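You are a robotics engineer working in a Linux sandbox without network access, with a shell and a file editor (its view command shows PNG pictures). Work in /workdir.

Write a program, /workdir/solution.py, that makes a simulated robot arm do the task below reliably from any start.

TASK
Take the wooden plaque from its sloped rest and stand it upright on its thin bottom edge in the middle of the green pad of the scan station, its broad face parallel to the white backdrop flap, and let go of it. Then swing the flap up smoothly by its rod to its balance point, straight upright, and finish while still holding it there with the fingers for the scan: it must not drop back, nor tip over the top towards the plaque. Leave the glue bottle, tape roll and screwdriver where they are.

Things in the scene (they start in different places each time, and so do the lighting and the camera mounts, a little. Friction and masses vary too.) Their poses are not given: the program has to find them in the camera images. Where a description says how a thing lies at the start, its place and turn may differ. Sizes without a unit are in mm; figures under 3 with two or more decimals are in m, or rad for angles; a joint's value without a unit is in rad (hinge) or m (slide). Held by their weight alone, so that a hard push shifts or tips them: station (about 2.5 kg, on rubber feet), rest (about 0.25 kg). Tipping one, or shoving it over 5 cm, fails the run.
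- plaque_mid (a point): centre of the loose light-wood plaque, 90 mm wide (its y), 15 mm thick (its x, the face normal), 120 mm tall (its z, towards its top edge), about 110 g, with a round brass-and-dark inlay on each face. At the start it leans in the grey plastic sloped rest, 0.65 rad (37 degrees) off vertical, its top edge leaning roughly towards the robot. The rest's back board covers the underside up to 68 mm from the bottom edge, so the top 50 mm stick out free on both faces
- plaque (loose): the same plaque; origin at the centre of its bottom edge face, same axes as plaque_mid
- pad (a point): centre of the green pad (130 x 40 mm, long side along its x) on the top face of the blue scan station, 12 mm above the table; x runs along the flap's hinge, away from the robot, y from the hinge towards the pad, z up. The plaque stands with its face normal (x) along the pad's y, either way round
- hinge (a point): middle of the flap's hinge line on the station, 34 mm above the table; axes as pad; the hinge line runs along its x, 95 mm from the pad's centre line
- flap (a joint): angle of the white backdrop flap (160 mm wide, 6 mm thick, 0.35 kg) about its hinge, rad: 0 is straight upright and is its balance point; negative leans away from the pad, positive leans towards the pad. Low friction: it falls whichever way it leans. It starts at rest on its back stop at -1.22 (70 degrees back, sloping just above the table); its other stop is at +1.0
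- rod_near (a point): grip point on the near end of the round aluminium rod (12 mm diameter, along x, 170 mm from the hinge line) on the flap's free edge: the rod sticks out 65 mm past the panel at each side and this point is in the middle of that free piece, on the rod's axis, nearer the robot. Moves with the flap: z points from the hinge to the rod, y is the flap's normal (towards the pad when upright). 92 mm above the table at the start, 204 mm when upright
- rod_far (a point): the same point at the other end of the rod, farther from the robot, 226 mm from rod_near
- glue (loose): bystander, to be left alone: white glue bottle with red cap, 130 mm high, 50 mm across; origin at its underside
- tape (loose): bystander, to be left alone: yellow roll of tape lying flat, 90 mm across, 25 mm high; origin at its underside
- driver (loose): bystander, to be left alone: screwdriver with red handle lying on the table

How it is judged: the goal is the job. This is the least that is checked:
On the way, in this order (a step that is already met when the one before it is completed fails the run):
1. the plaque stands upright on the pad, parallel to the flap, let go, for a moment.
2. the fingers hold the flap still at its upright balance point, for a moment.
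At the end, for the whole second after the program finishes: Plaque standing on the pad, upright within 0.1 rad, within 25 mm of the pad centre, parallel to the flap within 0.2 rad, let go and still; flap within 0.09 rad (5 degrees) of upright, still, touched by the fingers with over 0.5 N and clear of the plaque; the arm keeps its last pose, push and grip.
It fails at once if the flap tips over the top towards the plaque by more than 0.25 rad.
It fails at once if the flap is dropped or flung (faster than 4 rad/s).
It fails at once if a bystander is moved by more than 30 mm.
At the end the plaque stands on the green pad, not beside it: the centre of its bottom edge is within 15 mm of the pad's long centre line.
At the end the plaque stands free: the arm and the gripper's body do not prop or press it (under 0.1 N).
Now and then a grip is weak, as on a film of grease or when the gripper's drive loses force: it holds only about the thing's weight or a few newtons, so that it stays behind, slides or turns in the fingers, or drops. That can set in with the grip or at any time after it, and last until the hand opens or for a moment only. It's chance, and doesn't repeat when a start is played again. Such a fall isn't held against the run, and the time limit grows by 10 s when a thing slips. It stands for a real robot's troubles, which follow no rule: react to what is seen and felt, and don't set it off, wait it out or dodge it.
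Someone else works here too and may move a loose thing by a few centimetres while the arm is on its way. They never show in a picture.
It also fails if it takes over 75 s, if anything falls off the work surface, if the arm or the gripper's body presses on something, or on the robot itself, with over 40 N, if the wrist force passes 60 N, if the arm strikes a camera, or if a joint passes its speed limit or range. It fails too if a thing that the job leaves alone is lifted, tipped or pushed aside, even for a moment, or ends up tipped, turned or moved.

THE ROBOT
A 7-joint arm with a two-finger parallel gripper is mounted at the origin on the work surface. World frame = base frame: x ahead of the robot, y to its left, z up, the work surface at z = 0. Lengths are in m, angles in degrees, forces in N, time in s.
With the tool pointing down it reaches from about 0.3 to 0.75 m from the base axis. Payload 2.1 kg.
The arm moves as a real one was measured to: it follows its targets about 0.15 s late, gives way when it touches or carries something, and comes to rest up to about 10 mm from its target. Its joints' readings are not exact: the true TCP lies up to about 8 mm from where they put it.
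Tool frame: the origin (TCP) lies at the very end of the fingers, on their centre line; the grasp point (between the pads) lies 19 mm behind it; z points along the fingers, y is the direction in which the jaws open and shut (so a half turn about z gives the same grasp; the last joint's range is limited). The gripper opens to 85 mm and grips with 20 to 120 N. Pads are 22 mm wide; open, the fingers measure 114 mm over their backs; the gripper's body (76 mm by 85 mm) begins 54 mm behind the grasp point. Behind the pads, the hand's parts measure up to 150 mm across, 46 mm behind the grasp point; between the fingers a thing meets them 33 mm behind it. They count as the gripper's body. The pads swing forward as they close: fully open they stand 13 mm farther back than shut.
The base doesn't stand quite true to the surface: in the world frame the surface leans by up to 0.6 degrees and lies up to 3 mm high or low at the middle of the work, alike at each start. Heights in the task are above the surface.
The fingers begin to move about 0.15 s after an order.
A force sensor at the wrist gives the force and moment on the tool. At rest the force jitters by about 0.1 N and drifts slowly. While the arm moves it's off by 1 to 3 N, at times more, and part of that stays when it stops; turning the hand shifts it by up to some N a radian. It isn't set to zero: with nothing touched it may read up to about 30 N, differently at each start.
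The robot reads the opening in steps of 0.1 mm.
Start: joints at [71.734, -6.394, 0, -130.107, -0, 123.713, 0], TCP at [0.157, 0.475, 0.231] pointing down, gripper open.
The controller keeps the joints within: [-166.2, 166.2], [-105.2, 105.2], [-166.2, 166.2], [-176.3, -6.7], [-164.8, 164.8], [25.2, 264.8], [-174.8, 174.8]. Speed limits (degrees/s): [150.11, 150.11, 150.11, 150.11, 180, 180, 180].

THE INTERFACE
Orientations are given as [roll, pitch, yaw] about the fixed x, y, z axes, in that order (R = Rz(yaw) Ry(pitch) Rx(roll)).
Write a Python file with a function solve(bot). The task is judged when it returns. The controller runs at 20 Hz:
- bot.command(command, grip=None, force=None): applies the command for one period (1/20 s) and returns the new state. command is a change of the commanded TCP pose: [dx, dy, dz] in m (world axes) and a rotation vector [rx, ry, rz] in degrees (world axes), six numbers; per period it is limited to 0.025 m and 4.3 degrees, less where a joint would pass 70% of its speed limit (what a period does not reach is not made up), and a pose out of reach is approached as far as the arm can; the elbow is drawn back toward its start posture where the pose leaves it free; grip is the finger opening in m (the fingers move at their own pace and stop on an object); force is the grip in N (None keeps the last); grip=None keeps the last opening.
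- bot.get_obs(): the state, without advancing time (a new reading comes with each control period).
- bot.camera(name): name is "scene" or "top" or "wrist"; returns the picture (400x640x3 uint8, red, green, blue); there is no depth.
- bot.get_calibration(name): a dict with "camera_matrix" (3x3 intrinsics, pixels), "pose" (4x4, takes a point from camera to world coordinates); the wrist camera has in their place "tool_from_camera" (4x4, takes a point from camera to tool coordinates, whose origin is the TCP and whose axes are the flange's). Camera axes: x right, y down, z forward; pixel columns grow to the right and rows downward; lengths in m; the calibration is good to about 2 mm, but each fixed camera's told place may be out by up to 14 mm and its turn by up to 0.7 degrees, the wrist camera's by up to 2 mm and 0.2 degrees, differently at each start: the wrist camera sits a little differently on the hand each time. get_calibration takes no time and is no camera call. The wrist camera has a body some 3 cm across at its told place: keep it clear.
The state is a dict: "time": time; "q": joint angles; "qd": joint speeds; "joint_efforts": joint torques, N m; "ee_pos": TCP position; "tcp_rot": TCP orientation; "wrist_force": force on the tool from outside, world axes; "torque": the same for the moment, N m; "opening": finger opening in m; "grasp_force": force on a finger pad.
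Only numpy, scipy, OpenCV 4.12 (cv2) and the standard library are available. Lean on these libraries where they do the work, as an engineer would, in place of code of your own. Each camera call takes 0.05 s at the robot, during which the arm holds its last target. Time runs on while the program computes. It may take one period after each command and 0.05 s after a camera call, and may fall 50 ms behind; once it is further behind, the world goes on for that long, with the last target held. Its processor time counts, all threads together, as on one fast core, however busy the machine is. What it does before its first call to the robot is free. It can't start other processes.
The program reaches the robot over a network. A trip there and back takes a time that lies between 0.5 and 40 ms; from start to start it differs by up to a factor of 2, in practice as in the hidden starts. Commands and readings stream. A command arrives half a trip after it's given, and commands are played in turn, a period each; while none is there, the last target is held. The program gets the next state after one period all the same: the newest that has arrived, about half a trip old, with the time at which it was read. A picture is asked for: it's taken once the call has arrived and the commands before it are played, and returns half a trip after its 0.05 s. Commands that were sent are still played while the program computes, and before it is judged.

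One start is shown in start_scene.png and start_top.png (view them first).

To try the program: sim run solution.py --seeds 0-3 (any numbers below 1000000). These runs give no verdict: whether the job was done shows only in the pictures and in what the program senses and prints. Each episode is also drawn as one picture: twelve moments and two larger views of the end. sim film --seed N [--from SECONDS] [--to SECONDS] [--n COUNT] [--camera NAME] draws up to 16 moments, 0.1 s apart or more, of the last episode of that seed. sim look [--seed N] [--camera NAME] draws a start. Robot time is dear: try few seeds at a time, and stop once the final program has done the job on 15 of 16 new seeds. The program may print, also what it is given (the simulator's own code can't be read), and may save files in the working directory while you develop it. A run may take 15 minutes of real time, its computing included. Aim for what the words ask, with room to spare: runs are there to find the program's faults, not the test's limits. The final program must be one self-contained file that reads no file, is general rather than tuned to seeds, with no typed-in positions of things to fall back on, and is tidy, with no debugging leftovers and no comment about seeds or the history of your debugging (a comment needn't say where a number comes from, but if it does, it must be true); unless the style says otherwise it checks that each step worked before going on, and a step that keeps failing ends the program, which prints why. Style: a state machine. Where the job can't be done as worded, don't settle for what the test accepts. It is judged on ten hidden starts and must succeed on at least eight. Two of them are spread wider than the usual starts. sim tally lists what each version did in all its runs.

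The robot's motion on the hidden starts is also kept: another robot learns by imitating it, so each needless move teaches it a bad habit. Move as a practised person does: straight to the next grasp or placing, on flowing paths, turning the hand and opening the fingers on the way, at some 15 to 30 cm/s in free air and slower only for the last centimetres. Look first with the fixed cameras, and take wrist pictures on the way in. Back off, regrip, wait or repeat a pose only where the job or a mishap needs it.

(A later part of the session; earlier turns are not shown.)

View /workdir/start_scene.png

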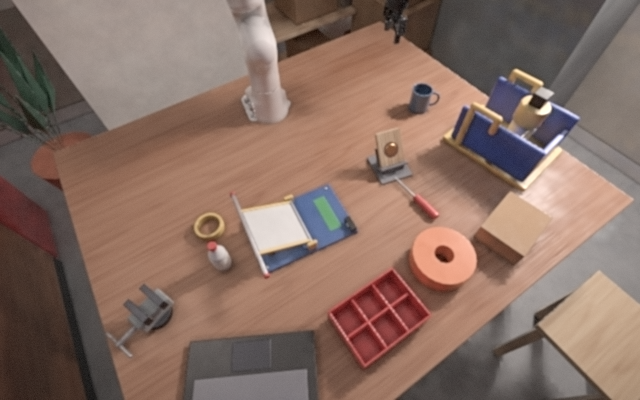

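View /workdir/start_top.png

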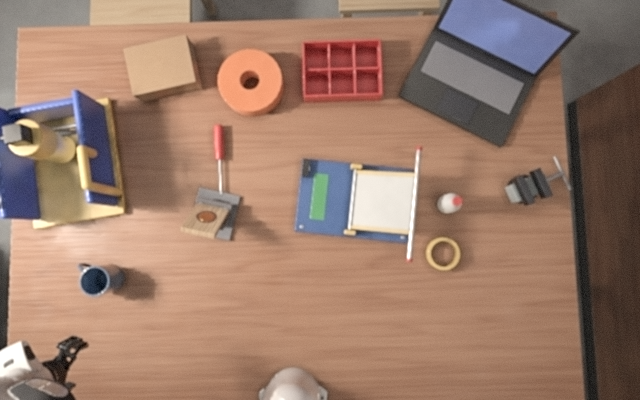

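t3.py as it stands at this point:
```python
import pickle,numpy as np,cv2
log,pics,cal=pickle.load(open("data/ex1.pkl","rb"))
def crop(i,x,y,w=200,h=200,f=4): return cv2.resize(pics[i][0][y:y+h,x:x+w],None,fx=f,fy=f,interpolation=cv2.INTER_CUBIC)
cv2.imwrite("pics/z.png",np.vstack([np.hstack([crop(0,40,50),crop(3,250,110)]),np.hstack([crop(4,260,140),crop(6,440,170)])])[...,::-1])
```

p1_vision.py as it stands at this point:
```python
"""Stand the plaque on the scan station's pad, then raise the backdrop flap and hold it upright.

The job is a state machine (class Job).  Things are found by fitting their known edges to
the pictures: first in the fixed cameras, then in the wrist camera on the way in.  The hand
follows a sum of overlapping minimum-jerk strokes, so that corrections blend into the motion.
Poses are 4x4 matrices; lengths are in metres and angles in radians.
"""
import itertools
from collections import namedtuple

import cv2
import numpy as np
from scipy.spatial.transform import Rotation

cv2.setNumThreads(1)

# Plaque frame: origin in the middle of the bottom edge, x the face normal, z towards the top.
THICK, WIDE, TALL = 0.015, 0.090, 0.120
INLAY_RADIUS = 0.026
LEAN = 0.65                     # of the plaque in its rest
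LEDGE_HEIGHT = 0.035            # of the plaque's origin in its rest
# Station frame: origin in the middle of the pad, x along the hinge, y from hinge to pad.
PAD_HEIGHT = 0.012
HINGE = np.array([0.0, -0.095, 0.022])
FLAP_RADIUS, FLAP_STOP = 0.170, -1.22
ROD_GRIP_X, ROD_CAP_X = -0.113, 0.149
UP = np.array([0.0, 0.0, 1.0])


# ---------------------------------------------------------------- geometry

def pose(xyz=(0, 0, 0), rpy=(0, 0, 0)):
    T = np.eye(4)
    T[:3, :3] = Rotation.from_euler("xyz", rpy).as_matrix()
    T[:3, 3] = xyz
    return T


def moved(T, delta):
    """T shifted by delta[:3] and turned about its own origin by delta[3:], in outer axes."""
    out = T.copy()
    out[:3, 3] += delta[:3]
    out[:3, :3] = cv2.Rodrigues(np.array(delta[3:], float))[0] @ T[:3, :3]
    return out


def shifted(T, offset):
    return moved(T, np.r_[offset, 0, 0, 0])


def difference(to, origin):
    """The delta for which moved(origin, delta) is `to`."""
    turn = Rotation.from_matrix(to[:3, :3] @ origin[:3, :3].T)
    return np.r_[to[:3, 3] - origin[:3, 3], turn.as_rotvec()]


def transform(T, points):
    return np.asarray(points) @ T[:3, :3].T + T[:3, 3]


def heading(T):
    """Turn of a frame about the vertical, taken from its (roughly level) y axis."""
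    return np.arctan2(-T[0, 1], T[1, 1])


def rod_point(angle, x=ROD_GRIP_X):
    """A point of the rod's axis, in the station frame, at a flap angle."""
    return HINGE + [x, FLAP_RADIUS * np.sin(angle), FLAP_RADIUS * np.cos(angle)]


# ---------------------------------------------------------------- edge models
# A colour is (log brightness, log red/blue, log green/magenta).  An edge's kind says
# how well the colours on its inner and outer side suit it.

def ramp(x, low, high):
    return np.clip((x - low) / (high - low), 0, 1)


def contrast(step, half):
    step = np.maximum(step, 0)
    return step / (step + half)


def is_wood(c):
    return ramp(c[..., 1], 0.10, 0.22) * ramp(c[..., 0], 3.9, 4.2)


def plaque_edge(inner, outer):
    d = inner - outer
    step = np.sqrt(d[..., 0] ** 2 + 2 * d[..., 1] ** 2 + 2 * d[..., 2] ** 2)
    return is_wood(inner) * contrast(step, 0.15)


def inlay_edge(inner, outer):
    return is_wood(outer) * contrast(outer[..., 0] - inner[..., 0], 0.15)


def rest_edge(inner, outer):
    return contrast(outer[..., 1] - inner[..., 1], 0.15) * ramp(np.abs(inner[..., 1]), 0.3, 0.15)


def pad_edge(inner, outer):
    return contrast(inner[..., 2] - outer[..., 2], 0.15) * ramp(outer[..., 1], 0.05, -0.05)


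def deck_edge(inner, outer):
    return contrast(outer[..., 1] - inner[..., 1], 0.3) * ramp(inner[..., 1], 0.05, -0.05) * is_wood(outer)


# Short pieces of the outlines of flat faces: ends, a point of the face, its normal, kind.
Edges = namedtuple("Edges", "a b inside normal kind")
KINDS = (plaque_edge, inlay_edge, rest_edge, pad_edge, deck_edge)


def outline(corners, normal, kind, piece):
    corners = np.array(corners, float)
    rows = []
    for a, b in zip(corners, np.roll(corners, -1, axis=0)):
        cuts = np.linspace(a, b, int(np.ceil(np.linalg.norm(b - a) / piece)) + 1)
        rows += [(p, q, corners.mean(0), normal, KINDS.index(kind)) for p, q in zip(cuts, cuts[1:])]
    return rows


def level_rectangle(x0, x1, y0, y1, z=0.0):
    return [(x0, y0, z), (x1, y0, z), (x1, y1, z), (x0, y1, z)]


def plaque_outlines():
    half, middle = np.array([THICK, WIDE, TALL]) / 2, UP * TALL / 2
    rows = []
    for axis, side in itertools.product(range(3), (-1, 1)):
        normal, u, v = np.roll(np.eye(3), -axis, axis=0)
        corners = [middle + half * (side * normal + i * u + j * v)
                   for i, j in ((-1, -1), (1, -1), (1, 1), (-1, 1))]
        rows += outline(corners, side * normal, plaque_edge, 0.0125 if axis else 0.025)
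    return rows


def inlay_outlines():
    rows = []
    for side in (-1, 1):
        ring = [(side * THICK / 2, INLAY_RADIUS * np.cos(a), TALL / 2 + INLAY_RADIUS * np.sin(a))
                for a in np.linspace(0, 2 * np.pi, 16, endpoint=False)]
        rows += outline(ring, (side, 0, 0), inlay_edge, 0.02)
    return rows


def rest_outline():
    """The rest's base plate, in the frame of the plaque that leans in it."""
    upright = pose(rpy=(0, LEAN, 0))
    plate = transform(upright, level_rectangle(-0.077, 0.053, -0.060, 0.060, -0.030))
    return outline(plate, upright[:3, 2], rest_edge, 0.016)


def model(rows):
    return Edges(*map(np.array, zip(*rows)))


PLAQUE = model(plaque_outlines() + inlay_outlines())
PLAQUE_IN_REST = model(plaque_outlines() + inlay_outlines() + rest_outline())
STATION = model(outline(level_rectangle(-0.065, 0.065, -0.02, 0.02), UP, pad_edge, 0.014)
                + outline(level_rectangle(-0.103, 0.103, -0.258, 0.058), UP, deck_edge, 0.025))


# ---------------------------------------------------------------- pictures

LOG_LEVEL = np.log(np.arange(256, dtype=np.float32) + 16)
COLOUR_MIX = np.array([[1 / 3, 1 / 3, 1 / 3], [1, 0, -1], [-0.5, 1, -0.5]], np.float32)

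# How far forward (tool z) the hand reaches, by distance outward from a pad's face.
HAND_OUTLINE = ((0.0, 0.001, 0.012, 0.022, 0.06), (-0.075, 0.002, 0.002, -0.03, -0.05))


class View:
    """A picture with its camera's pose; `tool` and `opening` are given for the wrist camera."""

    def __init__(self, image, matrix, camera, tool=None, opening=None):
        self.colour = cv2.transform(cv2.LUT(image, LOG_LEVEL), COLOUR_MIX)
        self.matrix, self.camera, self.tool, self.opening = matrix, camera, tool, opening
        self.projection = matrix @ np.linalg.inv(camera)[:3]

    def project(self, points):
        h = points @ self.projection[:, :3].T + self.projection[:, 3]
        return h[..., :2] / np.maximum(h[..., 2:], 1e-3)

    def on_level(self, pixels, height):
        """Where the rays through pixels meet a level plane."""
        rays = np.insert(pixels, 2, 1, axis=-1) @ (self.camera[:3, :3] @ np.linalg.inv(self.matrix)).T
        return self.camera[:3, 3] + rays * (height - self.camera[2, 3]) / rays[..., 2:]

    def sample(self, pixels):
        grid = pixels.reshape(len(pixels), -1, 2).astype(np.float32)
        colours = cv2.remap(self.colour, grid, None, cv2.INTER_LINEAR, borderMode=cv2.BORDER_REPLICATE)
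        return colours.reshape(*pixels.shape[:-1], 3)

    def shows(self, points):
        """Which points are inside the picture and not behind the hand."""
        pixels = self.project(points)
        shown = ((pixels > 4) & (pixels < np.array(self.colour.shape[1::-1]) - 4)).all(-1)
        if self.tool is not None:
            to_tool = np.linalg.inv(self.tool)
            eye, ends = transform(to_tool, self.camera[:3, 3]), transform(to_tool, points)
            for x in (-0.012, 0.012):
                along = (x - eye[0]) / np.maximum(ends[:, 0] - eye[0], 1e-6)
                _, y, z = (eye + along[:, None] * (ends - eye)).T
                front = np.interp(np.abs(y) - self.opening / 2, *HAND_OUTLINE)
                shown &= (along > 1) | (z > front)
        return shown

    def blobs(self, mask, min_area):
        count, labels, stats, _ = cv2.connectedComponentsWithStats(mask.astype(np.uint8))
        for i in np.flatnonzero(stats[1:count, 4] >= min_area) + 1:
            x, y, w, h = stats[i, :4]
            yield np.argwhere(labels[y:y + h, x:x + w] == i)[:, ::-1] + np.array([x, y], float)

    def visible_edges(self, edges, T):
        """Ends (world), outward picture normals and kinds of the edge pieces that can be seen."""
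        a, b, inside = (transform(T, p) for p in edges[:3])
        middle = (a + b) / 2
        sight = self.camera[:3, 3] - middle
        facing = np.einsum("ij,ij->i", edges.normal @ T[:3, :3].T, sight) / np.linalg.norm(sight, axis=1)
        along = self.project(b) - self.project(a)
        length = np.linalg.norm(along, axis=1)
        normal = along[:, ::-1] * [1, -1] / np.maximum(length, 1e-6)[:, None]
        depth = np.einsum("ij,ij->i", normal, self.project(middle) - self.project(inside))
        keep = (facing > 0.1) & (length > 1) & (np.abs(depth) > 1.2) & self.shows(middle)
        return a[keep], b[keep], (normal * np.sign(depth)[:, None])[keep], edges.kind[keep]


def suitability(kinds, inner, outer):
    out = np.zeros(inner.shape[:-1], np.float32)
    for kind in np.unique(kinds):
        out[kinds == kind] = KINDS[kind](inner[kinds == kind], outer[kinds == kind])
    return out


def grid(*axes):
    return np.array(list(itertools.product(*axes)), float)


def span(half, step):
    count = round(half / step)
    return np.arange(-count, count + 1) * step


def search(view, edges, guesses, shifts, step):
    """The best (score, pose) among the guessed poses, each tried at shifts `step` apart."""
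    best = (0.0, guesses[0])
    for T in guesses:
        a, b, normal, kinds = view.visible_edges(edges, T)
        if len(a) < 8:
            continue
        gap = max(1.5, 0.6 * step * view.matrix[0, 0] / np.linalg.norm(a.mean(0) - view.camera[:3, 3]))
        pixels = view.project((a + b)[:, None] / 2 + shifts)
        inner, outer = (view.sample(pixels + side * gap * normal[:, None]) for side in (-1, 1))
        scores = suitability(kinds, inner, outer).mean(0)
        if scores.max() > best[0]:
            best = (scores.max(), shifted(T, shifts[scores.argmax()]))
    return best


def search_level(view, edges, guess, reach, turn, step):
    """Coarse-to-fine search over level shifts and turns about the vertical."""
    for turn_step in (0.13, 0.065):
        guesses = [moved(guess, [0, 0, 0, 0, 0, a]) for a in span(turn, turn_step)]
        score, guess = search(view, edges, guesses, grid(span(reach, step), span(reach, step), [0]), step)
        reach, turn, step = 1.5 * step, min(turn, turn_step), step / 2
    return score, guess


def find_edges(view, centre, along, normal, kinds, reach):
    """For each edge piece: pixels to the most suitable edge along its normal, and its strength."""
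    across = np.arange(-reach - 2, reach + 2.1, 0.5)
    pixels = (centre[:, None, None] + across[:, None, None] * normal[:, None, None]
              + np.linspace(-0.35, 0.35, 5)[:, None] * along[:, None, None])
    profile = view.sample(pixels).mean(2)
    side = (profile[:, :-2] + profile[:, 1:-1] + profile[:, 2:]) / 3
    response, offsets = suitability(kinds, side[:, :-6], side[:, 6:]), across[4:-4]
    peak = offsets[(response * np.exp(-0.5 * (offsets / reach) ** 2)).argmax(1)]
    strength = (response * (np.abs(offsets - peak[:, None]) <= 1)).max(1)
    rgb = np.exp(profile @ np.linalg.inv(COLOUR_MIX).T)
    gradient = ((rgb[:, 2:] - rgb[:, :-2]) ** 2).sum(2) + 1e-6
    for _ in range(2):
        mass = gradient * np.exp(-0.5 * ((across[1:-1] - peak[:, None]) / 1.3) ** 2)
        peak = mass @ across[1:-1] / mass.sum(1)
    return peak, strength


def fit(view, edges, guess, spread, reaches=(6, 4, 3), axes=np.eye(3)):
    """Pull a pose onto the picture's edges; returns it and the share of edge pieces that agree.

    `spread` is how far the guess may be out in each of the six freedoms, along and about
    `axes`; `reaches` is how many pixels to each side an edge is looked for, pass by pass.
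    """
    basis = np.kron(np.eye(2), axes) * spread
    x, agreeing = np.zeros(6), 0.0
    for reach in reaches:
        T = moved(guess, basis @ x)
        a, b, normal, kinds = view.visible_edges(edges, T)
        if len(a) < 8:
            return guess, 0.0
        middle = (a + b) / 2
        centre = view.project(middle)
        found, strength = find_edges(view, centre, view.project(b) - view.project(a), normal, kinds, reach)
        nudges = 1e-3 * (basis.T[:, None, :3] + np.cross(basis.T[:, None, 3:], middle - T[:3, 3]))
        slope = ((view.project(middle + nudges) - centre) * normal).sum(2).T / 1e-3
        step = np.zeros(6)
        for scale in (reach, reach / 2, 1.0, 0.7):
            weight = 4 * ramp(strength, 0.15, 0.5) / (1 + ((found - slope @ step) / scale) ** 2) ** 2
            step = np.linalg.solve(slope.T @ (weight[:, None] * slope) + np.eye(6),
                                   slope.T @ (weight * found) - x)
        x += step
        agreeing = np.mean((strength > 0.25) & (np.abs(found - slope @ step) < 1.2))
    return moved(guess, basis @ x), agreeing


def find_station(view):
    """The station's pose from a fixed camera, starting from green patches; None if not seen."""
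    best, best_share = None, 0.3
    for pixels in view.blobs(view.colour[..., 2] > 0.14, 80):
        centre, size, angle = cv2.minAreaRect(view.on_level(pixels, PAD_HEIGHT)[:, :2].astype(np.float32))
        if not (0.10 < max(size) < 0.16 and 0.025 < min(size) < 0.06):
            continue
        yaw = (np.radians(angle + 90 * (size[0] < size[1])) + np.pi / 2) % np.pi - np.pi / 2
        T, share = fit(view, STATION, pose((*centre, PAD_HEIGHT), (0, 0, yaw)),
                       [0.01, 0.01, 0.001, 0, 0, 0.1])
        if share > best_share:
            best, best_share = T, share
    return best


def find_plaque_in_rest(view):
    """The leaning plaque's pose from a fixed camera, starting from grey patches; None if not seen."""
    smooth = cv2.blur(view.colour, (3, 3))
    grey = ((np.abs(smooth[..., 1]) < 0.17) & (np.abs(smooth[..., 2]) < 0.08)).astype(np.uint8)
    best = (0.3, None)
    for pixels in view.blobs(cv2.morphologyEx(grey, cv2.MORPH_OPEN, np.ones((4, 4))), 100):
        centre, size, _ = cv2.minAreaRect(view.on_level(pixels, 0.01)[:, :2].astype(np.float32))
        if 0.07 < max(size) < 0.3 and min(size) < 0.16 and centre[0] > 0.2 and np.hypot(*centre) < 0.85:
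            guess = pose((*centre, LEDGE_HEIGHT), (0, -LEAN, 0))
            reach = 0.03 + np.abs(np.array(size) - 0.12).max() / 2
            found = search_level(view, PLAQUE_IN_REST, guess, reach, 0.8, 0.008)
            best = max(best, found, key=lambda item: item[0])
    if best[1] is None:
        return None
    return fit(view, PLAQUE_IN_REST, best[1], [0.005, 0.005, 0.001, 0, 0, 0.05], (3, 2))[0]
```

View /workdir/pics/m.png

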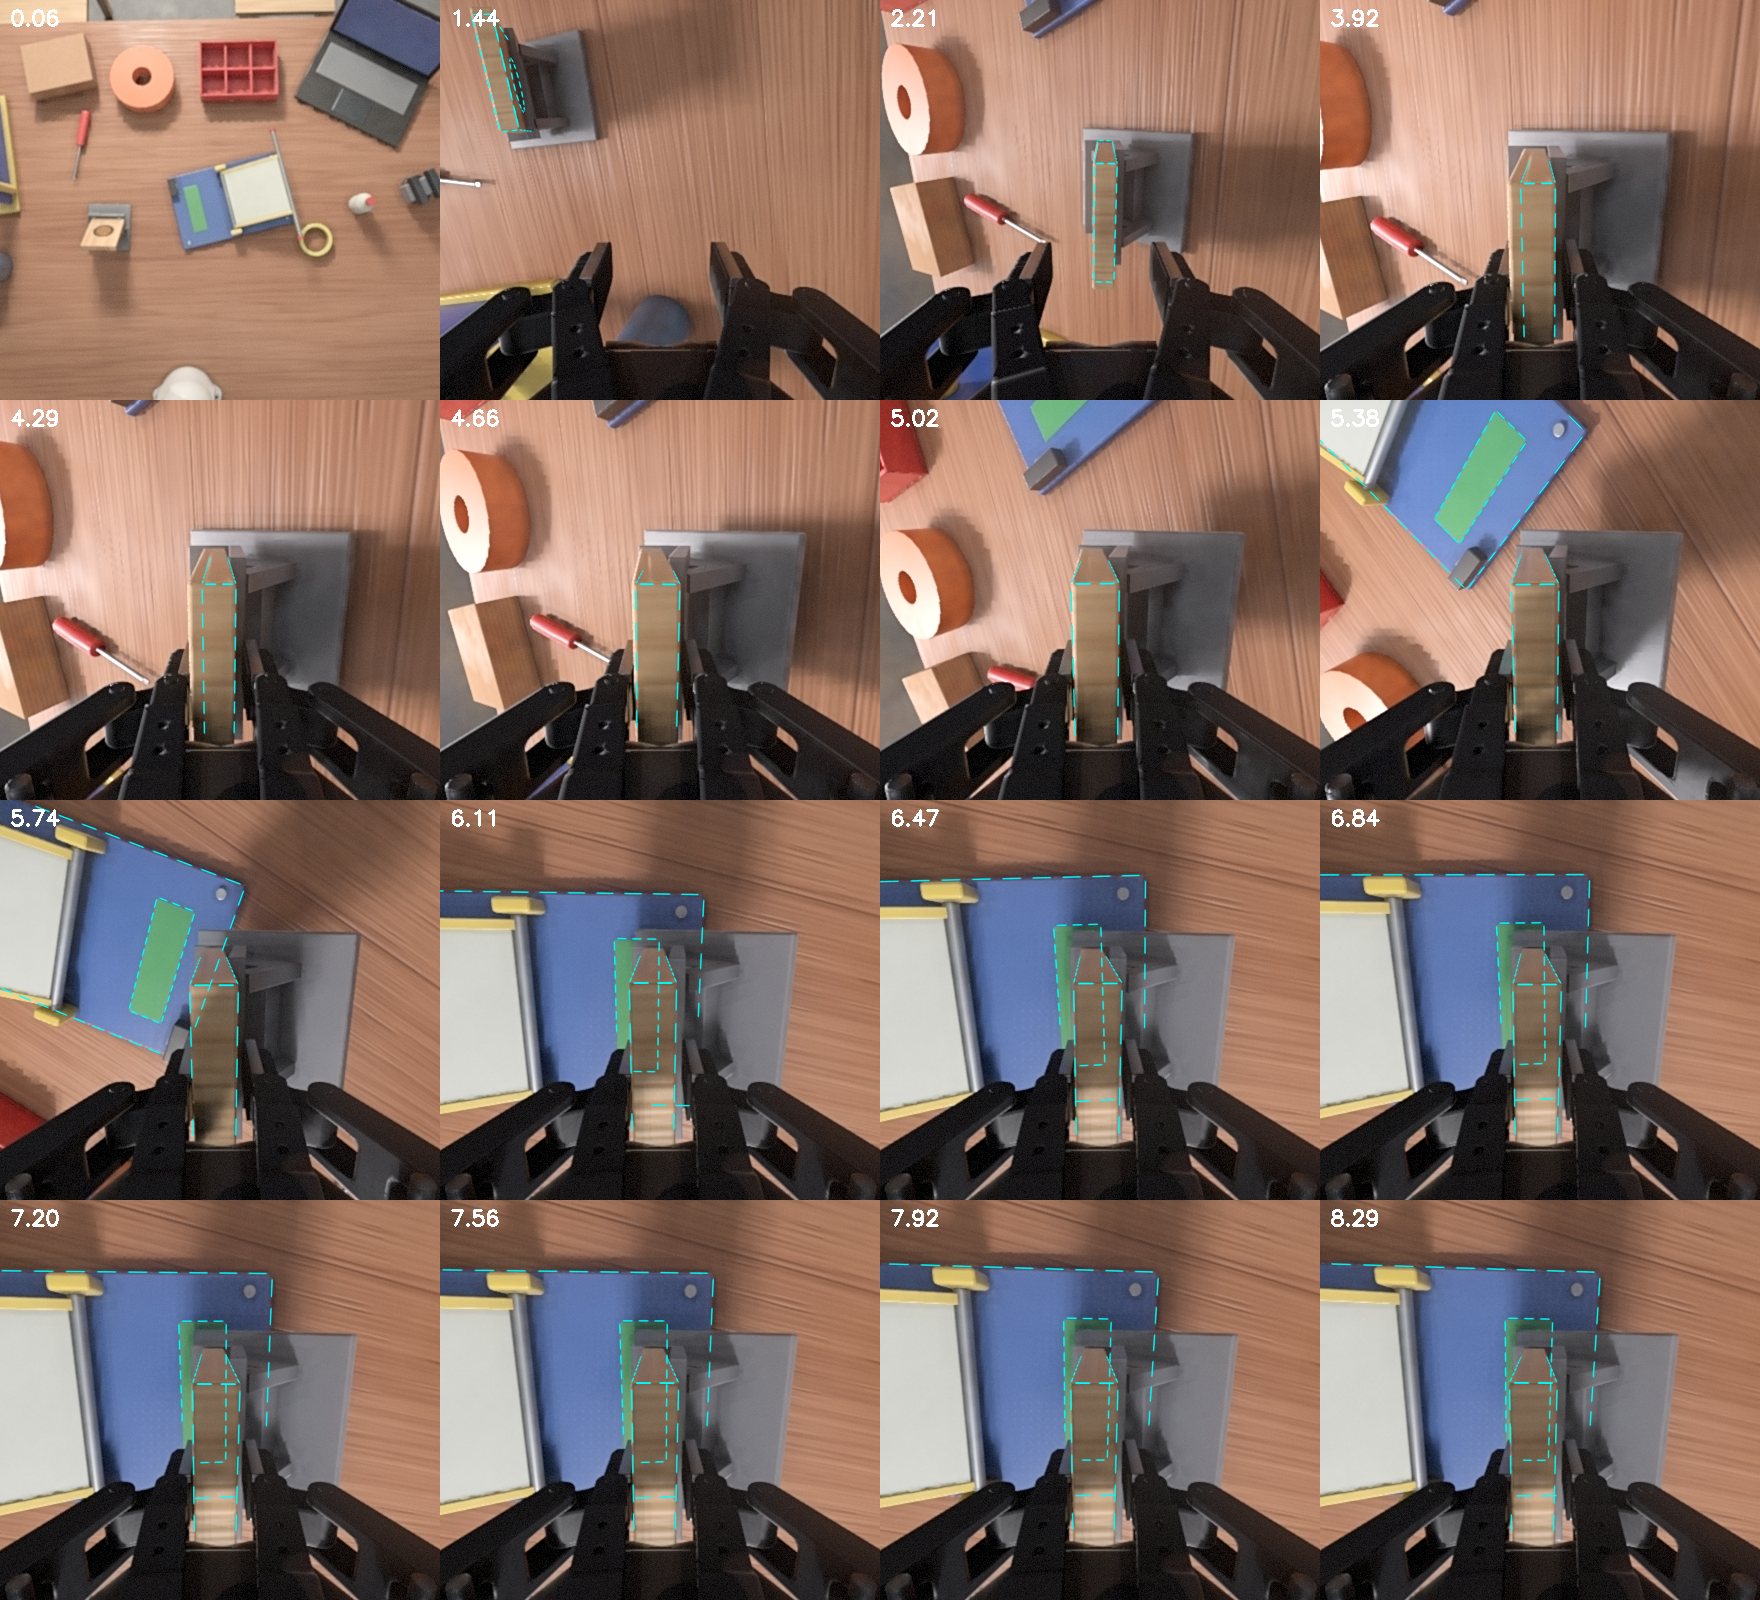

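```bash
cd /workdir; cat > ident.py <<'E'
exec(open("dev.py").read())
exec(open("p2_arm.py").read())
DH=[(0,.333,0),(0,0,-np.pi/2),(0,.316,np.pi/2),(.0825,0,np.pi/2),(-.0825,.384,-np.pi/2),(0,0,np.pi/2),(.088,0,np.pi/2)]
def fk(q):
    T=np.eye(4);F=[]
    for (a,d,al),x in zip(DH,q):
        T=T@pose((a,0,0),(al,0,0))@pose((0,0,d),(0,0,x));F.append(T)
    return F
def jac(q,p):
    return np.array([np.r_[np.cross(T[:3,2],p-T[:3,3]),T[:3,2]] for T in fk(q)]).T
def load(n,tmax=99):
    L,T,I,cal=pickle.load(open(f"data/run{n}.pkl","rb"))
    P=lambda o:pose(o["ee_pos"],np.radians(o["tcp_rot"]))
    S=P(T[0][3]);C=[];O=[]
    for c,g,f,o in T:
        if o["time"]>tmax:break
        S=moved(S,np.r_[c[:3],np.radians(c[3:])]);C.append((o["time"],S));O.append(o)
    return C,O
def loadex():
    log,_,_=pickle.load(open("data/ex1.pkl","rb"));C=[]
    for p,R,o in log:
        T=np.eye(4);T[:3,:3]=R;T[:3,3]=p;C.append((o["time"],T))
    return C,[o for _,_,o in log]
if __name__=="__main__":
  D=[loadex(),load(0,9.2),load(1,3.6)]
  o=D[0][1][0];print(np.linalg.inv(fk(np.radians(o["q"]))[-1])@pose(o["ee_pos"],np.radians(o["tcp_rot"])))
  Kq=np.diag([40,30,50,25,35,25,10.]);Kd=np.diag([4,6,5,5,3,2,1.]);Kx=np.diag([750]*3+[15.]*3);Kxd=np.diag([37]*3+[2.]*3)
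  W=np.array([1,1,1,.15,.15,.15])
  for d in (0,.025,.05,.075):
    A=[];Y=[];B=[]
    for C,O in D:
        t=np.array([o["time"] for o in O]);qd=np.radians([o["qd"] for o in O]);qdd=np.gradient(qd,t,axis=0)
        for i,o in enumerate(O):
            if np.abs(qd[i]).max()<.05: continue
            q=np.radians(o["q"]);J=jac(q,o["ee_pos"]);e=difference(pose_at(C[:i+1],t[i]-d),pose(o["ee_pos"],np.radians(o["tcp_rot"])))
            G=J@np.linalg.inv(Kq+J.T@Kx@J)
            a=np.c_[G@(Kd+J.T@Kxd@J)@qd[i],J@qd[i],G*np.tanh(qd[i]/.02),G*qdd[i],G]
            A.append(a*W[:,None]);Y.append(e*W);B.append(np.c_[J@qd[i],J@qdd[i]]*W[:,None])
    A=np.vstack(A);Y=np.concatenate(Y);B=np.vstack(B)
    for M in (A,A[:,:9],B):
        x=np.linalg.lstsq(M,Y,rcond=None)[0];print(d,np.round(x,2),np.round((Y-M@x).reshape(-1,6).std(0)/W*1e3,1))
E
python3 ident.py
```

```text
[[ 1.      0.      0.     -0.    ]
 [-0.      1.     -0.     -0.    ]
 [-0.      0.      1.      0.2804]
 [ 0.      0.      0.      1.    ]]
0 [ 1.09  0.06  0.03  1.75  2.17  0.38  2.39  1.76  0.48  3.18  2.11  6.56  0.64  0.52  0.27  0.22 -0.47 -0.84 -1.76  0.42  0.19 -0.18  0.16] [ 3.4  4.2  3.4 14.5 12.3 16.9]
0 [1.08 0.07 1.55 1.72 2.35 0.23 2.23 1.65 0.51] [ 4.4  6.1  5.2 12.1 13.5 19.2]
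0 [0.17 0.01] [ 5.4  6.   4.5 12.9 21.5 36.5]
0.025 [ 1.04  0.05 -0.17  1.71  1.73  0.36  2.17  1.72  0.47  2.77  1.79  5.66  0.5   0.35  0.19  0.16 -0.68 -0.89 -1.12  0.51  0.21 -0.1   0.16] [ 3.   3.6  3.  13.  11.  15.4]
0.025 [1.06 0.05 1.27 1.69 2.05 0.21 2.05 1.61 0.49] [ 3.8  5.2  4.5 10.9 11.8 16.5]
0.025 [0.14 0.01] [ 5.1  5.5  4.1 12.7 20.5 35. ]
0.05 [ 0.99  0.03 -0.36  1.67  1.3   0.35  1.96  1.68  0.46  2.37  1.47  4.77  0.36  0.17  0.11  0.09 -0.89 -0.94 -0.47  0.6   0.23 -0.03  0.15] [ 2.7  3.2  2.7 11.6 10.  14.7]
0.05 [1.04 0.03 0.99 1.66 1.75 0.2  1.88 1.58 0.48] [ 3.2  4.5  3.8  9.9 10.4 15. ]
0.05 [0.12 0.01] [ 4.8  5.   3.8 12.6 19.7 33.8]
0.075 [ 0.95  0.01 -0.57  1.64  0.97  0.34  1.81  1.64  0.46  1.99  1.21  3.49  0.22  0.    0.04  0.04 -1.12 -0.97  0.06  0.67  0.24  0.04  0.15] [ 2.6  3.   2.5 10.5  9.5 14.8]
0.075 [1.03 0.   0.77 1.64 1.54 0.18 1.75 1.56 0.46] [ 2.8  4.   3.3  9.4  9.7 14.8]
0.075 [0.1  0.01] [ 4.7  4.9  3.6 12.6 19.3 33.2]
```

```bash
cd /workdir; cat > ba.py <<'E'
exec(open("dev.py").read())
exec(open("p2_arm.py").read())
from scipy.optimize import least_squares
P=lambda o:pose(o["ee_pos"],np.radians(o["tcp_rot"]))
def views(n):
    L,T,I,cal=pickle.load(open(f"data/run{n}.pkl","rb"))
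    H=sorted([(o["time"],P(o)) for *_,o in T]+[(o["time"],P(o)) for *_,o in I],key=lambda a:a[0])
    return L,H,I,cal["wrist"]
for n,tmax in ((0,99),(1,7)):
    L,H,I,cal=views(n);K=cal["camera_matrix"];D=[];last=None
    for tag,i,_,_,X,ex,t in L:
        if tag not in("station","cap") or t>tmax: continue
        tool=pose_at(H,t-.05);v=View(I[i][1],K,tool@cal["tool_from_camera"],tool,I[i][2]["opening"])
        X,sh=fit(v,STATION,X,[.005,.005,.006,.01,.01,.03],(8,5,3))
        a,b,nr,k=v.visible_edges(STATION,X);c=v.project((a+b)/2);f,s=find_edges(v,c,v.project(b)-v.project(a),nr,k,3)
        m=(s>.4)&(abs(f)<2);loc=transform(np.linalg.inv(X),(a+b)/2)
        D.append((t,loc[m],(c+f[:,None]*nr)[m],nr[m],k[m]));print(t,X[:3,3],m.sum())
        if last is None or t<8:last=X
    for free in ([6,7,8,9,10,11,12,13],[6,7,8,12,13],[6,7,8,12]):
        def res(y):
            x=np.zeros(14);x[:6]=y[:6];x[free]=y[6:];S=moved(last,x[:6]);R=[]
            for t,loc,px,nr,k in D:
                l=loc.copy();dk=k==4;pd=k==3
                l[dk,0]*=1+x[6]/.103; l[dk&(abs(loc[:,1]-.058)<1e-4),1]+=x[7]; l[dk&(abs(loc[:,1]+.258)<1e-4),1]-=x[8];l[dk,2]+=x[11]
                l[pd,0]*=1+x[9]/.065; l[pd,1]*=1+x[10]/.02
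                c=transform(np.linalg.inv(pose_at(H,t-.05+x[12])@cal["tool_from_camera"])@S,l);u=c[:,:2]/c[:,2:];u=u*(1+x[13]*(u**2).sum(1,keepdims=True))
                R.append(((u*K[0,0]+K[:2,2]-px)*nr).sum(1))
            return np.concatenate(R)
        r=least_squares(res,np.zeros(6+len(free)),loss="soft_l1",x_scale=.01)
        print(n,moved(last,r.x[:6])[:3,3],Rotation.from_matrix(moved(last,r.x[:6])[:3,:3]).as_euler("xyz"),r.x[6:],r.fun.std())
E
python3 ba.py
```

```text
6.125 [ 0.582  -0.0084  0.0295] 44
6.4917 [ 0.5848 -0.0137  0.0265] 43
6.8667 [ 0.5853 -0.0153  0.0241] 35
7.2333 [ 0.586  -0.0152  0.0246] 29
7.6 [ 0.586  -0.0149  0.0243] 29
7.9667 [ 0.5861 -0.0148  0.024 ] 29
8.3333 [ 0.5861 -0.0149  0.0242] 30
12.05 [ 0.5869 -0.0186  0.0154] 27
12.3667 [ 0.5858 -0.0176  0.0144] 22
16.5333 [ 0.5836 -0.0195  0.0214] 31
0 [ 0.5896 -0.0164  0.0133] [-0.0345  0.0204 -0.2554] [ 0.0055  0.0032  0.0048  0.0033  0.0007  0.      0.0009 -0.013 ] 0.9544955503507592
0 [ 0.5864 -0.0158  0.0168] [-0.036  -0.0096 -0.2564] [ 0.0024  0.0029  0.0037  0.0042 -0.0193] 1.0721171702879266
0 [ 0.5868 -0.016   0.0139] [-0.0419 -0.0191 -0.2508] [0.0027 0.0037 0.0036 0.0028] 1.2383389455893072
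5.375 [ 0.5119 -0.026   0.0264] 37
5.7417 [ 0.5124 -0.0332  0.0248] 42
6.1083 [ 0.5132 -0.0341  0.0242] 22
6.475 [ 0.513  -0.0341  0.0234] 22
6.8417 [ 0.5129 -0.0343  0.0237] 22
1 [ 0.5185 -0.0345  0.0116] [-0.0692  0.0209  0.2031] [ 0.0075  0.0043 -0.0801  0.0045  0.0003 -0.0028 -0.0003 -0.0416] 1.0637156732351098
1 [ 0.5142 -0.0356  0.013 ] [-0.049  -0.0358  0.2099] [ 0.0034  0.0047 -2.4671  0.0049 -0.0273] 1.2839819682649873
1 [ 0.5143 -0.0358  0.0116] [-0.0181 -0.0424  0.2144] [ 0.0033  0.0051 -0.0024  0.007 ] 1.323248761732342
```

```bash
cd /workdir; cat > ba2.py <<'E'
exec(open("ba.py").read().split("for n,tmax")[0])
D=[]
for n,tmax in ((0,99),(1,6)):
    L,H,I,cal=views(n);K=cal["camera_matrix"]
    for tag,i,_,_,X,ex,t in L:
        if tag not in("station",) or t>tmax or 7.3<t<8.2: continue
        tool=pose_at(H,t-.05);D.append((View(I[i][1],K,tool@cal["tool_from_camera"],tool,I[i][2]["opening"]),X))
log,pics,cal=pickle.load(open("data/ex1.pkl","rb"))
for im,a,b in pics[5:]:
    T=moved(P(a),difference(P(b),P(a))*.25);D.append((View(im,K,T@cal["tool_from_camera"],T,b["opening"]),pose([.585,-.015,.022],[0,0,-.255])))
E=[]
for v,X in D:
    X,sh=fit(v,STATION,X,[.005,.005,.006,.03,.03,.03],(12,8,5,3))
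    a,b,nr,k=v.visible_edges(STATION,X);c=v.project((a+b)/2);f,s=find_edges(v,c,v.project(b)-v.project(a),nr,k,4)
    m=(s>.4)&(abs(f)<3);E.append((v,X,transform(np.linalg.inv(X),(a+b)/2)[m],(c+f[:,None]*nr)[m],nr[m],k[m]))
for free in ([0,1,2],[0,1,2,4],[0,1,2,3,4,5],[0,1,2,3,4,5,6]):
    def res(y):
        x=np.zeros(7);x[free]=y[:len(free)];R=[]
        for (v,X,loc,px,nr,k),z in zip(E,y[len(free):].reshape(-1,6)):
            l=loc.copy();dk=k==4
            l[dk,0]*=1+x[0]/.103; l[dk&(abs(loc[:,1]-.058)<1e-4),1]+=x[1]; l[dk&(abs(loc[:,1]+.258)<1e-4),1]-=x[2];l[dk,2]+=x[3];l[dk,0]+=x[6]
            c=transform(np.linalg.inv(v.camera)@moved(X,z),l);u=c[:,:2]/c[:,2:];u=u*(1+x[4]*(u**2).sum(1,keepdims=True))
            R+=[((u*K[0,0]+K[:2,2]-px)*nr).sum(1)+x[5]*(k==3),z[3:5]*10]
        return np.concatenate(R)
    r=least_squares(res,np.zeros(len(free)+6*len(E)),loss="soft_l1",f_scale=.3,x_scale=.01)
    print(free,r.x[:len(free)],r.fun.std(),np.median(abs(r.fun)))
    Z=np.array([np.r_[(T:=moved(e[1],z))[:3,3],Rotation.from_matrix(T[:3,:3]).as_euler("xyz")] for e,z in zip(E,r.x[len(free):].reshape(-1,6))])
    print(Z if len(free) in(4,7) else Z[:,2])
E
python3 ba2.py
```

```text
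[0, 1, 2] [ 0.0013  0.0013 -0.0015] 0.27927726359755833 0.1166336003155779
[0.0269 0.0241 0.0202 0.021  0.0209 0.0201 0.0277 0.0224 0.03   0.0249 0.0218 0.0213 0.0242]
[0, 1, 2, 4] [ 0.0013  0.0013 -0.0017 -0.0048] 0.27630989317093263 0.11650712906261025
[[ 0.5832 -0.0098  0.0273  0.0063  0.0147 -0.2588]
 [ 0.5858 -0.0144  0.0243  0.005   0.0092 -0.2561]
 [ 0.5859 -0.0157  0.0204 -0.019  -0.0019 -0.2556]
 [ 0.5864 -0.0156  0.0213 -0.0293 -0.0127 -0.2518]
 [ 0.5864 -0.0151  0.0212 -0.0224 -0.0073 -0.2517]
 [ 0.5853 -0.0199  0.0206 -0.0302 -0.0135 -0.2598]
 [ 0.5112 -0.0255  0.0281 -0.0044  0.0336  0.1987]
 [ 0.5134 -0.0337  0.0227  0.0043  0.009   0.1997]
 [ 0.5778 -0.0041  0.0309  0.0083  0.0373 -0.2594]
 [ 0.5841 -0.0113  0.025   0.0082  0.0019 -0.2541]
 [ 0.5866 -0.0166  0.0219 -0.0157  0.0029 -0.2555]
 [ 0.5863 -0.0149  0.0214 -0.0269 -0.0119 -0.252 ]
 [ 0.584  -0.0247  0.0248 -0.0452 -0.0253 -0.2693]]
[0, 1, 2, 3, 4, 5] [ 0.0019  0.002   0.0033 -0.0026  0.0002  0.091 ] 0.20625186512219734 0.07581837699851461
[0.0234 0.022  0.0191 0.0204 0.0207 0.0186 0.0233 0.0208 0.0238 0.0224 0.0207 0.0206 0.0159]
[0, 1, 2, 3, 4, 5, 6] [ 0.0021  0.0019  0.0033 -0.0032  0.0009  0.0506  0.0004] 0.20092427118426373 0.07449085141695017
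[[ 0.5849 -0.0112  0.0237  0.     -0.0078 -0.2544]
 [ 0.5864 -0.0147  0.0226 -0.005  -0.0055 -0.2545]
 [ 0.586  -0.0158  0.0198 -0.0054  0.001  -0.2554]
 [ 0.5864 -0.0155  0.0213 -0.0241 -0.0093 -0.251 ]
 [ 0.5865 -0.015   0.0216 -0.0151 -0.0058 -0.2511]
 [ 0.5866 -0.0196  0.0196 -0.0064 -0.0086 -0.254 ]
 [ 0.5133 -0.0275  0.0234  0.0005 -0.0008  0.2116]
 [ 0.5139 -0.034   0.0212  0.0033 -0.0077  0.2033]
 [ 0.582  -0.0074  0.0237  0.0058 -0.0003 -0.2516]
 [ 0.5855 -0.012   0.0229  0.0002 -0.0126 -0.2529]
 [ 0.5867 -0.0166  0.0214 -0.0043 -0.0071 -0.2548]
 [ 0.5863 -0.015   0.0212 -0.009  -0.0104 -0.2521]
 [ 0.5891 -0.0189  0.0153  0.0055 -0.0049 -0.2564]]
```

```bash
cd /workdir; sed -i 's/level_rectangle(-0.103, 0.103, -0.258, 0.058)/level_rectangle(-0.105, 0.105, -0.26, 0.06, -0.003)/' p1_vision.py
cat > plant.py <<'E'
exec(open("ident.py").read().split('if __name__')[0])
MS=[4.97,.647,3.229,3.588,1.226,1.667,1.9];CM=np.array([(.004,.002,-.048),(-.003,-.029,.0035),(.0275,.039,-.0665),(-.053,.104,.0275),(-.012,.041,-.038),(.06,-.014,-.0105),(0,0,.125)])
IN=np.array([(.7,.7,.009),(.008,.028,.026),(.037,.036,.011),(.026,.02,.028),(.036,.029,.009),(.002,.004,.005),(.02,.018,.006)])
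def fk(q):
    T=np.eye(4);F=[]
    for (a,d,al),x in zip(DH,q):
        c,s,ca,sa=np.cos(x),np.sin(x),np.cos(al),np.sin(al)
        T=T@np.array([[c,-s,0,a],[s*ca,c*ca,-sa,-d*sa],[s*sa,c*sa,ca,d*ca],[0,0,0,1]]);F.append(T)
    return np.array(F)
TOOL=pose((0,0,.2804))
def JJ(F,p): return np.r_[np.cross(F[:,:3,2],p-F[:,:3,3]).T,F[:,:3,2].T]
def mass(F):
    M=np.zeros((7,7))
    for i in range(7):
        J=JJ(F,F[i,:3,:3]@CM[i]+F[i,:3,3]);J[:,i+1:]=0;R=F[i,:3,:3]
        M+=MS[i]*J[:3].T@J[:3]+J[3:].T@(R*IN[i])@R.T@J[3:]
    return M
Kq=np.diag([40,30,50,25,35,25,10.]);Kd=np.diag([4,6,5,5,3,2,1.]);Kx=np.diag([750]*3+[15.]*3);Kxd=np.diag([37]*3+[2.]*3)
Q0=np.radians([71.734,-6.394,0,-130.107,0,123.713,0])
def ik(q,T,ns,target=Q0):
    for k in range(3):
        F=fk(q);X=F[-1]@TOOL;J=JJ(F,X[:3,3]);Ji=np.linalg.pinv(J)
        q=q+Ji@difference(T,X)+(k==0)*ns*(np.eye(7)-Ji@J)@(target-q)
    return q
class Plant:
    def __init__(s,x): s.x=x;s.q=Q0.copy();s.v=np.zeros(7);s.t=0;s.H=[(-1,Q0)];s.f=Q0.copy();s.ext=None
    def adv(s,dt):
        x=s.x;n=max(1,int(round(dt/.005)));h=dt/n
        F=fk(s.q);J=JJ(F,F[-1,:3,3]+F[-1,:3,2]*x[14]);M=mass(F)+np.diag([x[8]]*4+[x[9]]*3);K=(Kq+J.T@Kx@J)*x[11];D=(Kd+J.T@Kxd@J)*x[12]
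        A=M+h*D;Ai=np.linalg.inv(A);dg=np.diag(Ai);fr=np.zeros(7)
        ts=[a for a,_ in s.H[-8:]];qs=np.array([b for _,b in s.H[-8:]])
        for i in range(n):
            s.t+=h;w=np.clip((s.t-x[7]-np.array(ts))/.05,0,1);w[0]=1
            u=qs[0]+w[1:]@np.diff(qs,axis=0)
            s.f+=(u-s.f)*min(1,h/max(x[10],1e-4))
            tau=K@(s.f-s.q)
            v0=Ai@(M@s.v+h*tau)
            for _ in range(4):
                fr=np.clip(fr-.8*(v0+h*Ai@fr+x[13]*fr/x[:7])/(h*dg+x[13]/x[:7]),-x[:7],x[:7])
            s.v=v0+h*Ai@fr;s.q=s.q+h*s.v
    def tool(s): return fk(s.q)[-1]@TOOL
if __name__=="__main__":
    from scipy.optimize import least_squares
    from multiprocessing import Pool
    D=[loadex(),load(0,13.6),load(1,3.6)];QD=[]
    for C,O in D:
        q=Q0.copy();L=[]
        for i,(t,T) in enumerate(C):
            q=ik(q,T,.5,np.radians(O[min(i+3,len(O)-1)]["q"]));L.append(q)
        QD.append(L)
    def res(x):
        R=[]
        for (C,O),L in zip(D,QD):
            p=Plant(x);p.t=C[0][0]-.05
            for (t,T),o,q in zip(C,O,L):
                p.H.append((t-.05,q));p.adv(t-p.t)
                R.append(difference(p.tool(),pose(o["ee_pos"],np.radians(o["tcp_rot"])))*[1,1,1,.15,.15,.15])
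        return np.ravel(R)*1e3
    x0=np.array([.8,1.6,1.5,.5,1.7,1.5,.46,.02,.2,.1,.02,1,1,.005,.107])
    pool=Pool(4)
    def jac_(x):
        h=np.maximum(abs(x)*.02,.001);r=pool.map(res,[x]+[x+h*e for e in np.eye(len(x))]);return (np.array(r[1:])-r[0]).T/h
    r=least_squares(res,x0,jac_,bounds=([.01]*7+[0,0,0,0,.3,.3,0,0],[6]*7+[.15,2,1,.2,3,3,.1,.3]),x_scale=x0,max_nfev=15)
    print(r.x,r.fun.reshape(-1,6).std(0));np.save("data/plant.npy",r.x)
E
export OMP_NUM_THREADS=1 OPENBLAS_NUM_THREADS=1; time python3 plant.py
```

```text
[1.0045 1.3287 0.6444 0.7189 1.009  0.8328 0.3949 0.0655 0.1741 0.0387 0.0231 0.9245 0.9859 0.     0.1171] [0.6834 0.669  0.9877 0.4946 0.5423 1.8048]

real	0m51.607s
user	2m36.895s
sys	0m0.259s
```

```bash
cd /workdir; cat > tune.py <<'E'
exec(open("plant.py").read().split('if __name__')[0])
np.set_printoptions(precision=1,suppress=True,linewidth=200)
X=np.load("data/plant.npy")
class Bot:
    def __init__(s,x): s.p=Plant(x);s.T=s.p.tool();s.q=Q0.copy();s.log=[]
    def get_calibration(s,n): return {}
    def get_obs(s):
        T=s.p.tool();return dict(time=s.p.t,q=np.degrees(s.p.q),ee_pos=T[:3,3],tcp_rot=Rotation.from_matrix(T[:3,:3]).as_euler("xyz",degrees=True))
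    def command(s,c,g=None,f=None):
        s.T=moved(s.T,np.r_[c[:3],np.radians(c[3:])]);s.q=ik(s.q,s.T,.03);s.p.H.append((s.p.t,s.q));s.p.adv(.05);return s.get_obs()
FR=np.array([1,1.3,.65,.7,1,.85,.4])
class Arm2(Arm):
    def tick(self):
        ff,fd,lag,gain,eps=self.cfg
        before=self.reference();self.clock+=PERIOD;ref=self.reference()
        F=fk(np.radians(self.state["q"]));J=JJ(F,self.tool[:3,3]);Jf=JJ(F,F[-1,:3,3]+F[-1,:3,2]*.107)
        qd=np.linalg.pinv(J)@difference(ref,before)/PERIOD
        push=J@np.linalg.solve(Kq+Jf.T@Kx@Jf,ff*FR*np.tanh(qd/eps)+fd*(Kd+Jf.T@Kxd@Jf)@qd)
        step=difference(moved(ref,self.trim+push),self.sent);self.sent=moved(self.sent,step)
        self.take_reading(self.bot.command(np.r_[step[:3],np.degrees(step[3:])]))
        self.commands=self.commands[-20:]+[(self.state["time"],moved(ref,self.trim))]
        miss=difference(pose_at(self.commands,self.state["time"]-lag),self.tool)
        self.trim=np.clip(self.trim+gain*(miss-self.trim),-TRIM_LIMIT,TRIM_LIMIT)
G=pose((0,0,.08),(np.pi,0,np.pi/2))
def trial(cfg,rng):
    x=X.copy();x[:7]*=rng.uniform(.75,1.25,7);x[7]+=rng.uniform(-.01,.015)
    a=Arm2(Bot(x));a.cfg=cfg;out=[]
    def rep():
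        a.run(a.remaining());e=[]
        for d in (0,.15,.3):
            a.run(d);v=difference(a.tool,a.goal);e+=[np.linalg.norm(v[:3])*1e3,np.degrees(np.linalg.norm(v[3:]))]
        out.append(e)
    P=pose((rng.uniform(.44,.58),rng.uniform(.2,.36),.03),(0,-.65,rng.uniform(-.3,.3)));S=pose((rng.uniform(.47,.61),rng.uniform(-.12,.09),.012),(0,0,rng.uniform(-.25,.25)))
    a.run(a.go(P@G@pose((0,0,-.09)))-.65);a.go(P@G,1.4);rep()
    H=np.linalg.inv(G);ov=lambda h:S@pose((0,0,h),(0,0,-np.pi/2))@G
    a.go(shifted(a.goal,.065*UP),.8);d=a.go(ov(.083),delay=.3,pivot=H);a.go(ov(.01),1.2,delay=d-.4);a.run(a.remaining()-.3);a.go(ov(0),.8);rep()
    rod=lambda h:S@pose(rod_point(FLAP_STOP)+UP*(h-.022),(np.pi,0,0))
    a.go(shifted(a.goal,.075*UP),.7);d=a.go(rod(.09),delay=.35);a.go(rod(0),1.1,delay=d-.25);rep()
    return out
def ev(cfg):
    rng=np.random.default_rng(0);r=np.array([trial(cfg,rng) for _ in range(6)]);return cfg,np.sqrt((r**2).mean(0)).ravel()
from multiprocessing import Pool
cf=[(0,0,.165,.2,1),(0,0,.165,.1,1),(0,0,.165,0,1),(1,0,.15,0,.01),(1,0,.15,.1,.01),(1,1,.06,0,.01),(1,1,.06,.1,.01),(1,1,.06,.2,.01),(1,1,.06,.1,.03),(1,1,.06,.2,.03),(1,.8,.08,.1,.02),(1,.8,.08,.2,.02),(.8,.8,.08,.15,.02),(1,.6,.1,.15,.02),(1,.8,.1,.15,.02),(1,1,.08,.15,.02)]
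for c,r in Pool(4).map(ev,cf): print("%-28s"%str(c),r[:6],r[6:12],r[12:])
E
export OMP_NUM_THREADS=1 OPENBLAS_NUM_THREADS=1; time python3 tune.py
```

```text
Traceback (most recent call last):
  File "/workdir/tune.py", line 1, in <module>
    exec(open("plant.py").read().split('if __name__')[0])
    ~~~~^^^^^^^^^^^^^^^^^^^^^^^^^^^^^^^^^^^^^^^^^^^^^^^^^
  File "<string>", line 1
    exec(open("ident.py").read().split('
                                       ^
SyntaxError: unterminated string literal (detected at line 1)

real	0m0.075s
user	0m0.049s
sys	0m0.015s
```

```bash
cd /workdir; sed -i "1s/.*/exec(open('plant.py').read().split('\\\\nif __name__')[0])/" tune.py; export OMP_NUM_THREADS=1 OPENBLAS_NUM_THREADS=1; time python3 tune.py
```

```text
(0, 0, 0.165, 0.2, 1)        [4.4 0.4 5.1 0.5 5.3 0.7] [1.4 0.1 0.7 0.1 0.6 0.2] [ 4.4  1.2  8.3  1.8 10.3  1.7]
(0, 0, 0.165, 0.1, 1)        [4.3 0.5 5.4 0.5 5.5 0.6] [2.  1.  0.8 0.7 1.2 0.3] [6.7 1.1 4.4 1.2 5.2 1.1]
(0, 0, 0.165, 0, 1)          [6.8 1.6 4.9 1.5 4.7 1.3] [8.1 1.2 7.2 1.2 7.  1.2] [9.7 1.3 6.9 1.2 5.2 1. ]
(1, 0, 0.15, 0, 0.01)        [1.4 0.4 1.5 0.4 1.7 0.4] [1.7 0.3 1.3 0.3 1.3 0.3] [4.7 0.7 3.8 0.4 2.  0.4]
(1, 0, 0.15, 0.1, 0.01)      [5.6 0.6 6.5 0.6 6.2 0.6] [1.3 0.5 1.  0.6 1.  0.6] [5.1 0.8 6.5 1.3 6.8 1.4]
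(1, 1, 0.06, 0, 0.01)        [3.7 0.3 3.8 0.4 3.8 0.4] [1.1 0.3 1.1 0.3 1.  0.3] [6.1 0.7 5.5 0.8 4.1 0.6]
(1, 1, 0.06, 0.1, 0.01)      [7.6 0.5 7.2 0.5 3.6 0.4] [0.6 0.1 0.6 0.1 0.7 0.1] [13.7  2.  12.7  2.   7.7  1. ]
(1, 1, 0.06, 0.2, 0.01)      [6.7 0.4 5.5 0.3 3.7 0.6] [2.9 0.4 2.5 0.3 2.2 0.3] [16.8  2.9 14.3  2.4  8.2  1.3]
(1, 1, 0.06, 0.1, 0.03)      [7.5 0.6 7.  0.5 3.5 0.4] [1.3 0.3 1.4 0.3 1.5 0.3] [13.6  2.  12.4  1.9  7.5  1. ]
(1, 1, 0.06, 0.2, 0.03)      [6.6 0.4 5.2 0.3 3.4 0.5] [3.2 0.4 2.8 0.3 2.1 0.2] [16.7  2.9 14.   2.4  8.   1.3]
(1, 0.8, 0.08, 0.1, 0.02)    [6.8 0.5 6.7 0.5 4.4 0.4] [0.8 0.2 0.9 0.3 1.  0.3] [11.3  1.7 10.9  1.8  8.   1.2]
(1, 0.8, 0.08, 0.2, 0.02)    [5.9 0.4 5.2 0.4 3.  0.4] [2.8 0.2 2.6 0.2 2.4 0.2] [14.   2.5 12.9  2.3  7.1  1.1]
(0.8, 0.8, 0.08, 0.15, 0.02) [6.3 0.5 6.1 0.5 3.8 0.4] [1.4 0.1 1.5 0.2 1.5 0.2] [12.6  2.1 12.2  2.1  8.1  1.1]
(1, 0.6, 0.1, 0.15, 0.02)    [6.  0.5 5.8 0.5 3.9 0.4] [1.4 0.2 1.5 0.2 1.5 0.2] [10.5  1.8 10.8  2.   8.   1.2]
(1, 0.8, 0.1, 0.15, 0.02)    [4.6 0.5 4.4 0.5 2.9 0.3] [1.9 0.2 1.9 0.2 1.9 0.2] [9.9 2.  9.7 1.9 7.  1. ]
(1, 1, 0.08, 0.15, 0.02)     [5.1 0.5 4.5 0.5 2.5 0.4] [2.4 0.2 2.2 0.2 2.2 0.2] [12.3  2.3 11.   2.1  6.5  1. ]

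real	0m20.179s
user	1m16.034s
sys	0m0.166s
```

```bash
cd /workdir; python3 - <<'E'
s=open("tune.py").read()
s=s.replace("self.trim+gain*(miss-self.trim)","self.trim+gain*slow*(miss-self.trim)").replace("        self.trim=np.clip","        slow=ramp(np.linalg.norm(difference(ref,pose_at(self.commands,self.state['time']-.35))[:3]-0*self.trim[:3]),.03,.01)\n        self.trim=np.clip")
a=s.index("cf=[");b=s.index("\n",a)
s=s[:a]+"cf=[(0,0,.165,.2,1),(1,0,.15,0,.01),(1,0,.15,0,.03),(.8,0,.15,0,.02),(1,0,.16,.1,.01),(1,0,.18,.1,.02),(1,0,.18,.15,.02),(.8,0,.18,.1,.02),(.8,0,.2,.1,.02),(1,0,.2,.15,.02),(1,.3,.15,.1,.02),(1,.3,.15,0,.02)]"+s[b:]
open("tune.py","w").write(s)
E
export OMP_NUM_THREADS=1 OPENBLAS_NUM_THREADS=1; time python3 tune.py
```

```text
(0, 0, 0.165, 0.2, 1)        [6.5 1.5 3.5 1.1 1.8 0.4] [2.1 0.4 1.1 0.2 1.4 0.1] [7.9 1.4 5.2 0.8 2.4 0.7]
(1, 0, 0.15, 0, 0.01)        [1.4 0.4 1.5 0.4 1.7 0.4] [1.7 0.3 1.3 0.3 1.3 0.3] [4.7 0.7 3.8 0.4 2.  0.4]
(1, 0, 0.15, 0, 0.03)        [1.5 0.6 1.4 0.6 1.7 0.6] [2.6 0.5 2.4 0.6 2.4 0.6] [4.5 0.7 3.7 0.5 2.1 0.5]
(0.8, 0, 0.15, 0, 0.02)      [2.3 0.7 1.6 0.7 1.8 0.7] [3.  0.6 2.8 0.6 2.8 0.6] [5.4 0.8 4.1 0.6 2.3 0.5]
(1, 0, 0.16, 0.1, 0.01)      [1.4 0.4 1.5 0.4 1.7 0.4] [2.3 0.3 1.5 0.4 1.4 0.4] [5.  0.8 4.3 0.3 2.5 0.5]
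(1, 0, 0.18, 0.1, 0.02)      [1.5 0.5 1.3 0.5 1.6 0.5] [2.8 0.4 2.2 0.5 2.2 0.5] [5.  0.9 4.4 0.2 2.8 0.5]
(1, 0, 0.18, 0.15, 0.02)     [1.5 0.5 1.3 0.5 1.6 0.5] [2.7 0.4 2.1 0.5 2.1 0.5] [5.1 1.  4.7 0.4 3.8 0.8]
(0.8, 0, 0.18, 0.1, 0.02)    [2.3 0.7 1.6 0.7 1.7 0.7] [2.8 0.5 2.3 0.6 2.2 0.6] [5.3 1.  4.4 0.3 2.9 0.6]
(0.8, 0, 0.2, 0.1, 0.02)     [2.3 0.7 1.5 0.7 1.7 0.7] [3.1 0.5 2.6 0.6 2.5 0.6] [5.3 1.  4.4 0.3 2.9 0.5]
(1, 0, 0.2, 0.15, 0.02)      [1.5 0.5 1.2 0.5 1.6 0.5] [3.  0.4 2.4 0.5 2.4 0.5] [5.1 1.  4.7 0.4 3.9 0.8]
(1, 0.3, 0.15, 0.1, 0.02)    [1.4 0.4 1.7 0.5 2.  0.5] [2.4 0.4 2.1 0.5 2.1 0.5] [4.7 0.6 4.6 0.3 3.2 0.6]
(1, 0.3, 0.15, 0, 0.02)      [1.3 0.5 1.8 0.5 2.  0.5] [1.7 0.4 1.5 0.4 1.5 0.4] [3.8 0.5 3.6 0.5 2.3 0.5]

real	0m16.971s
user	1m2.515s
sys	0m0.145s
```

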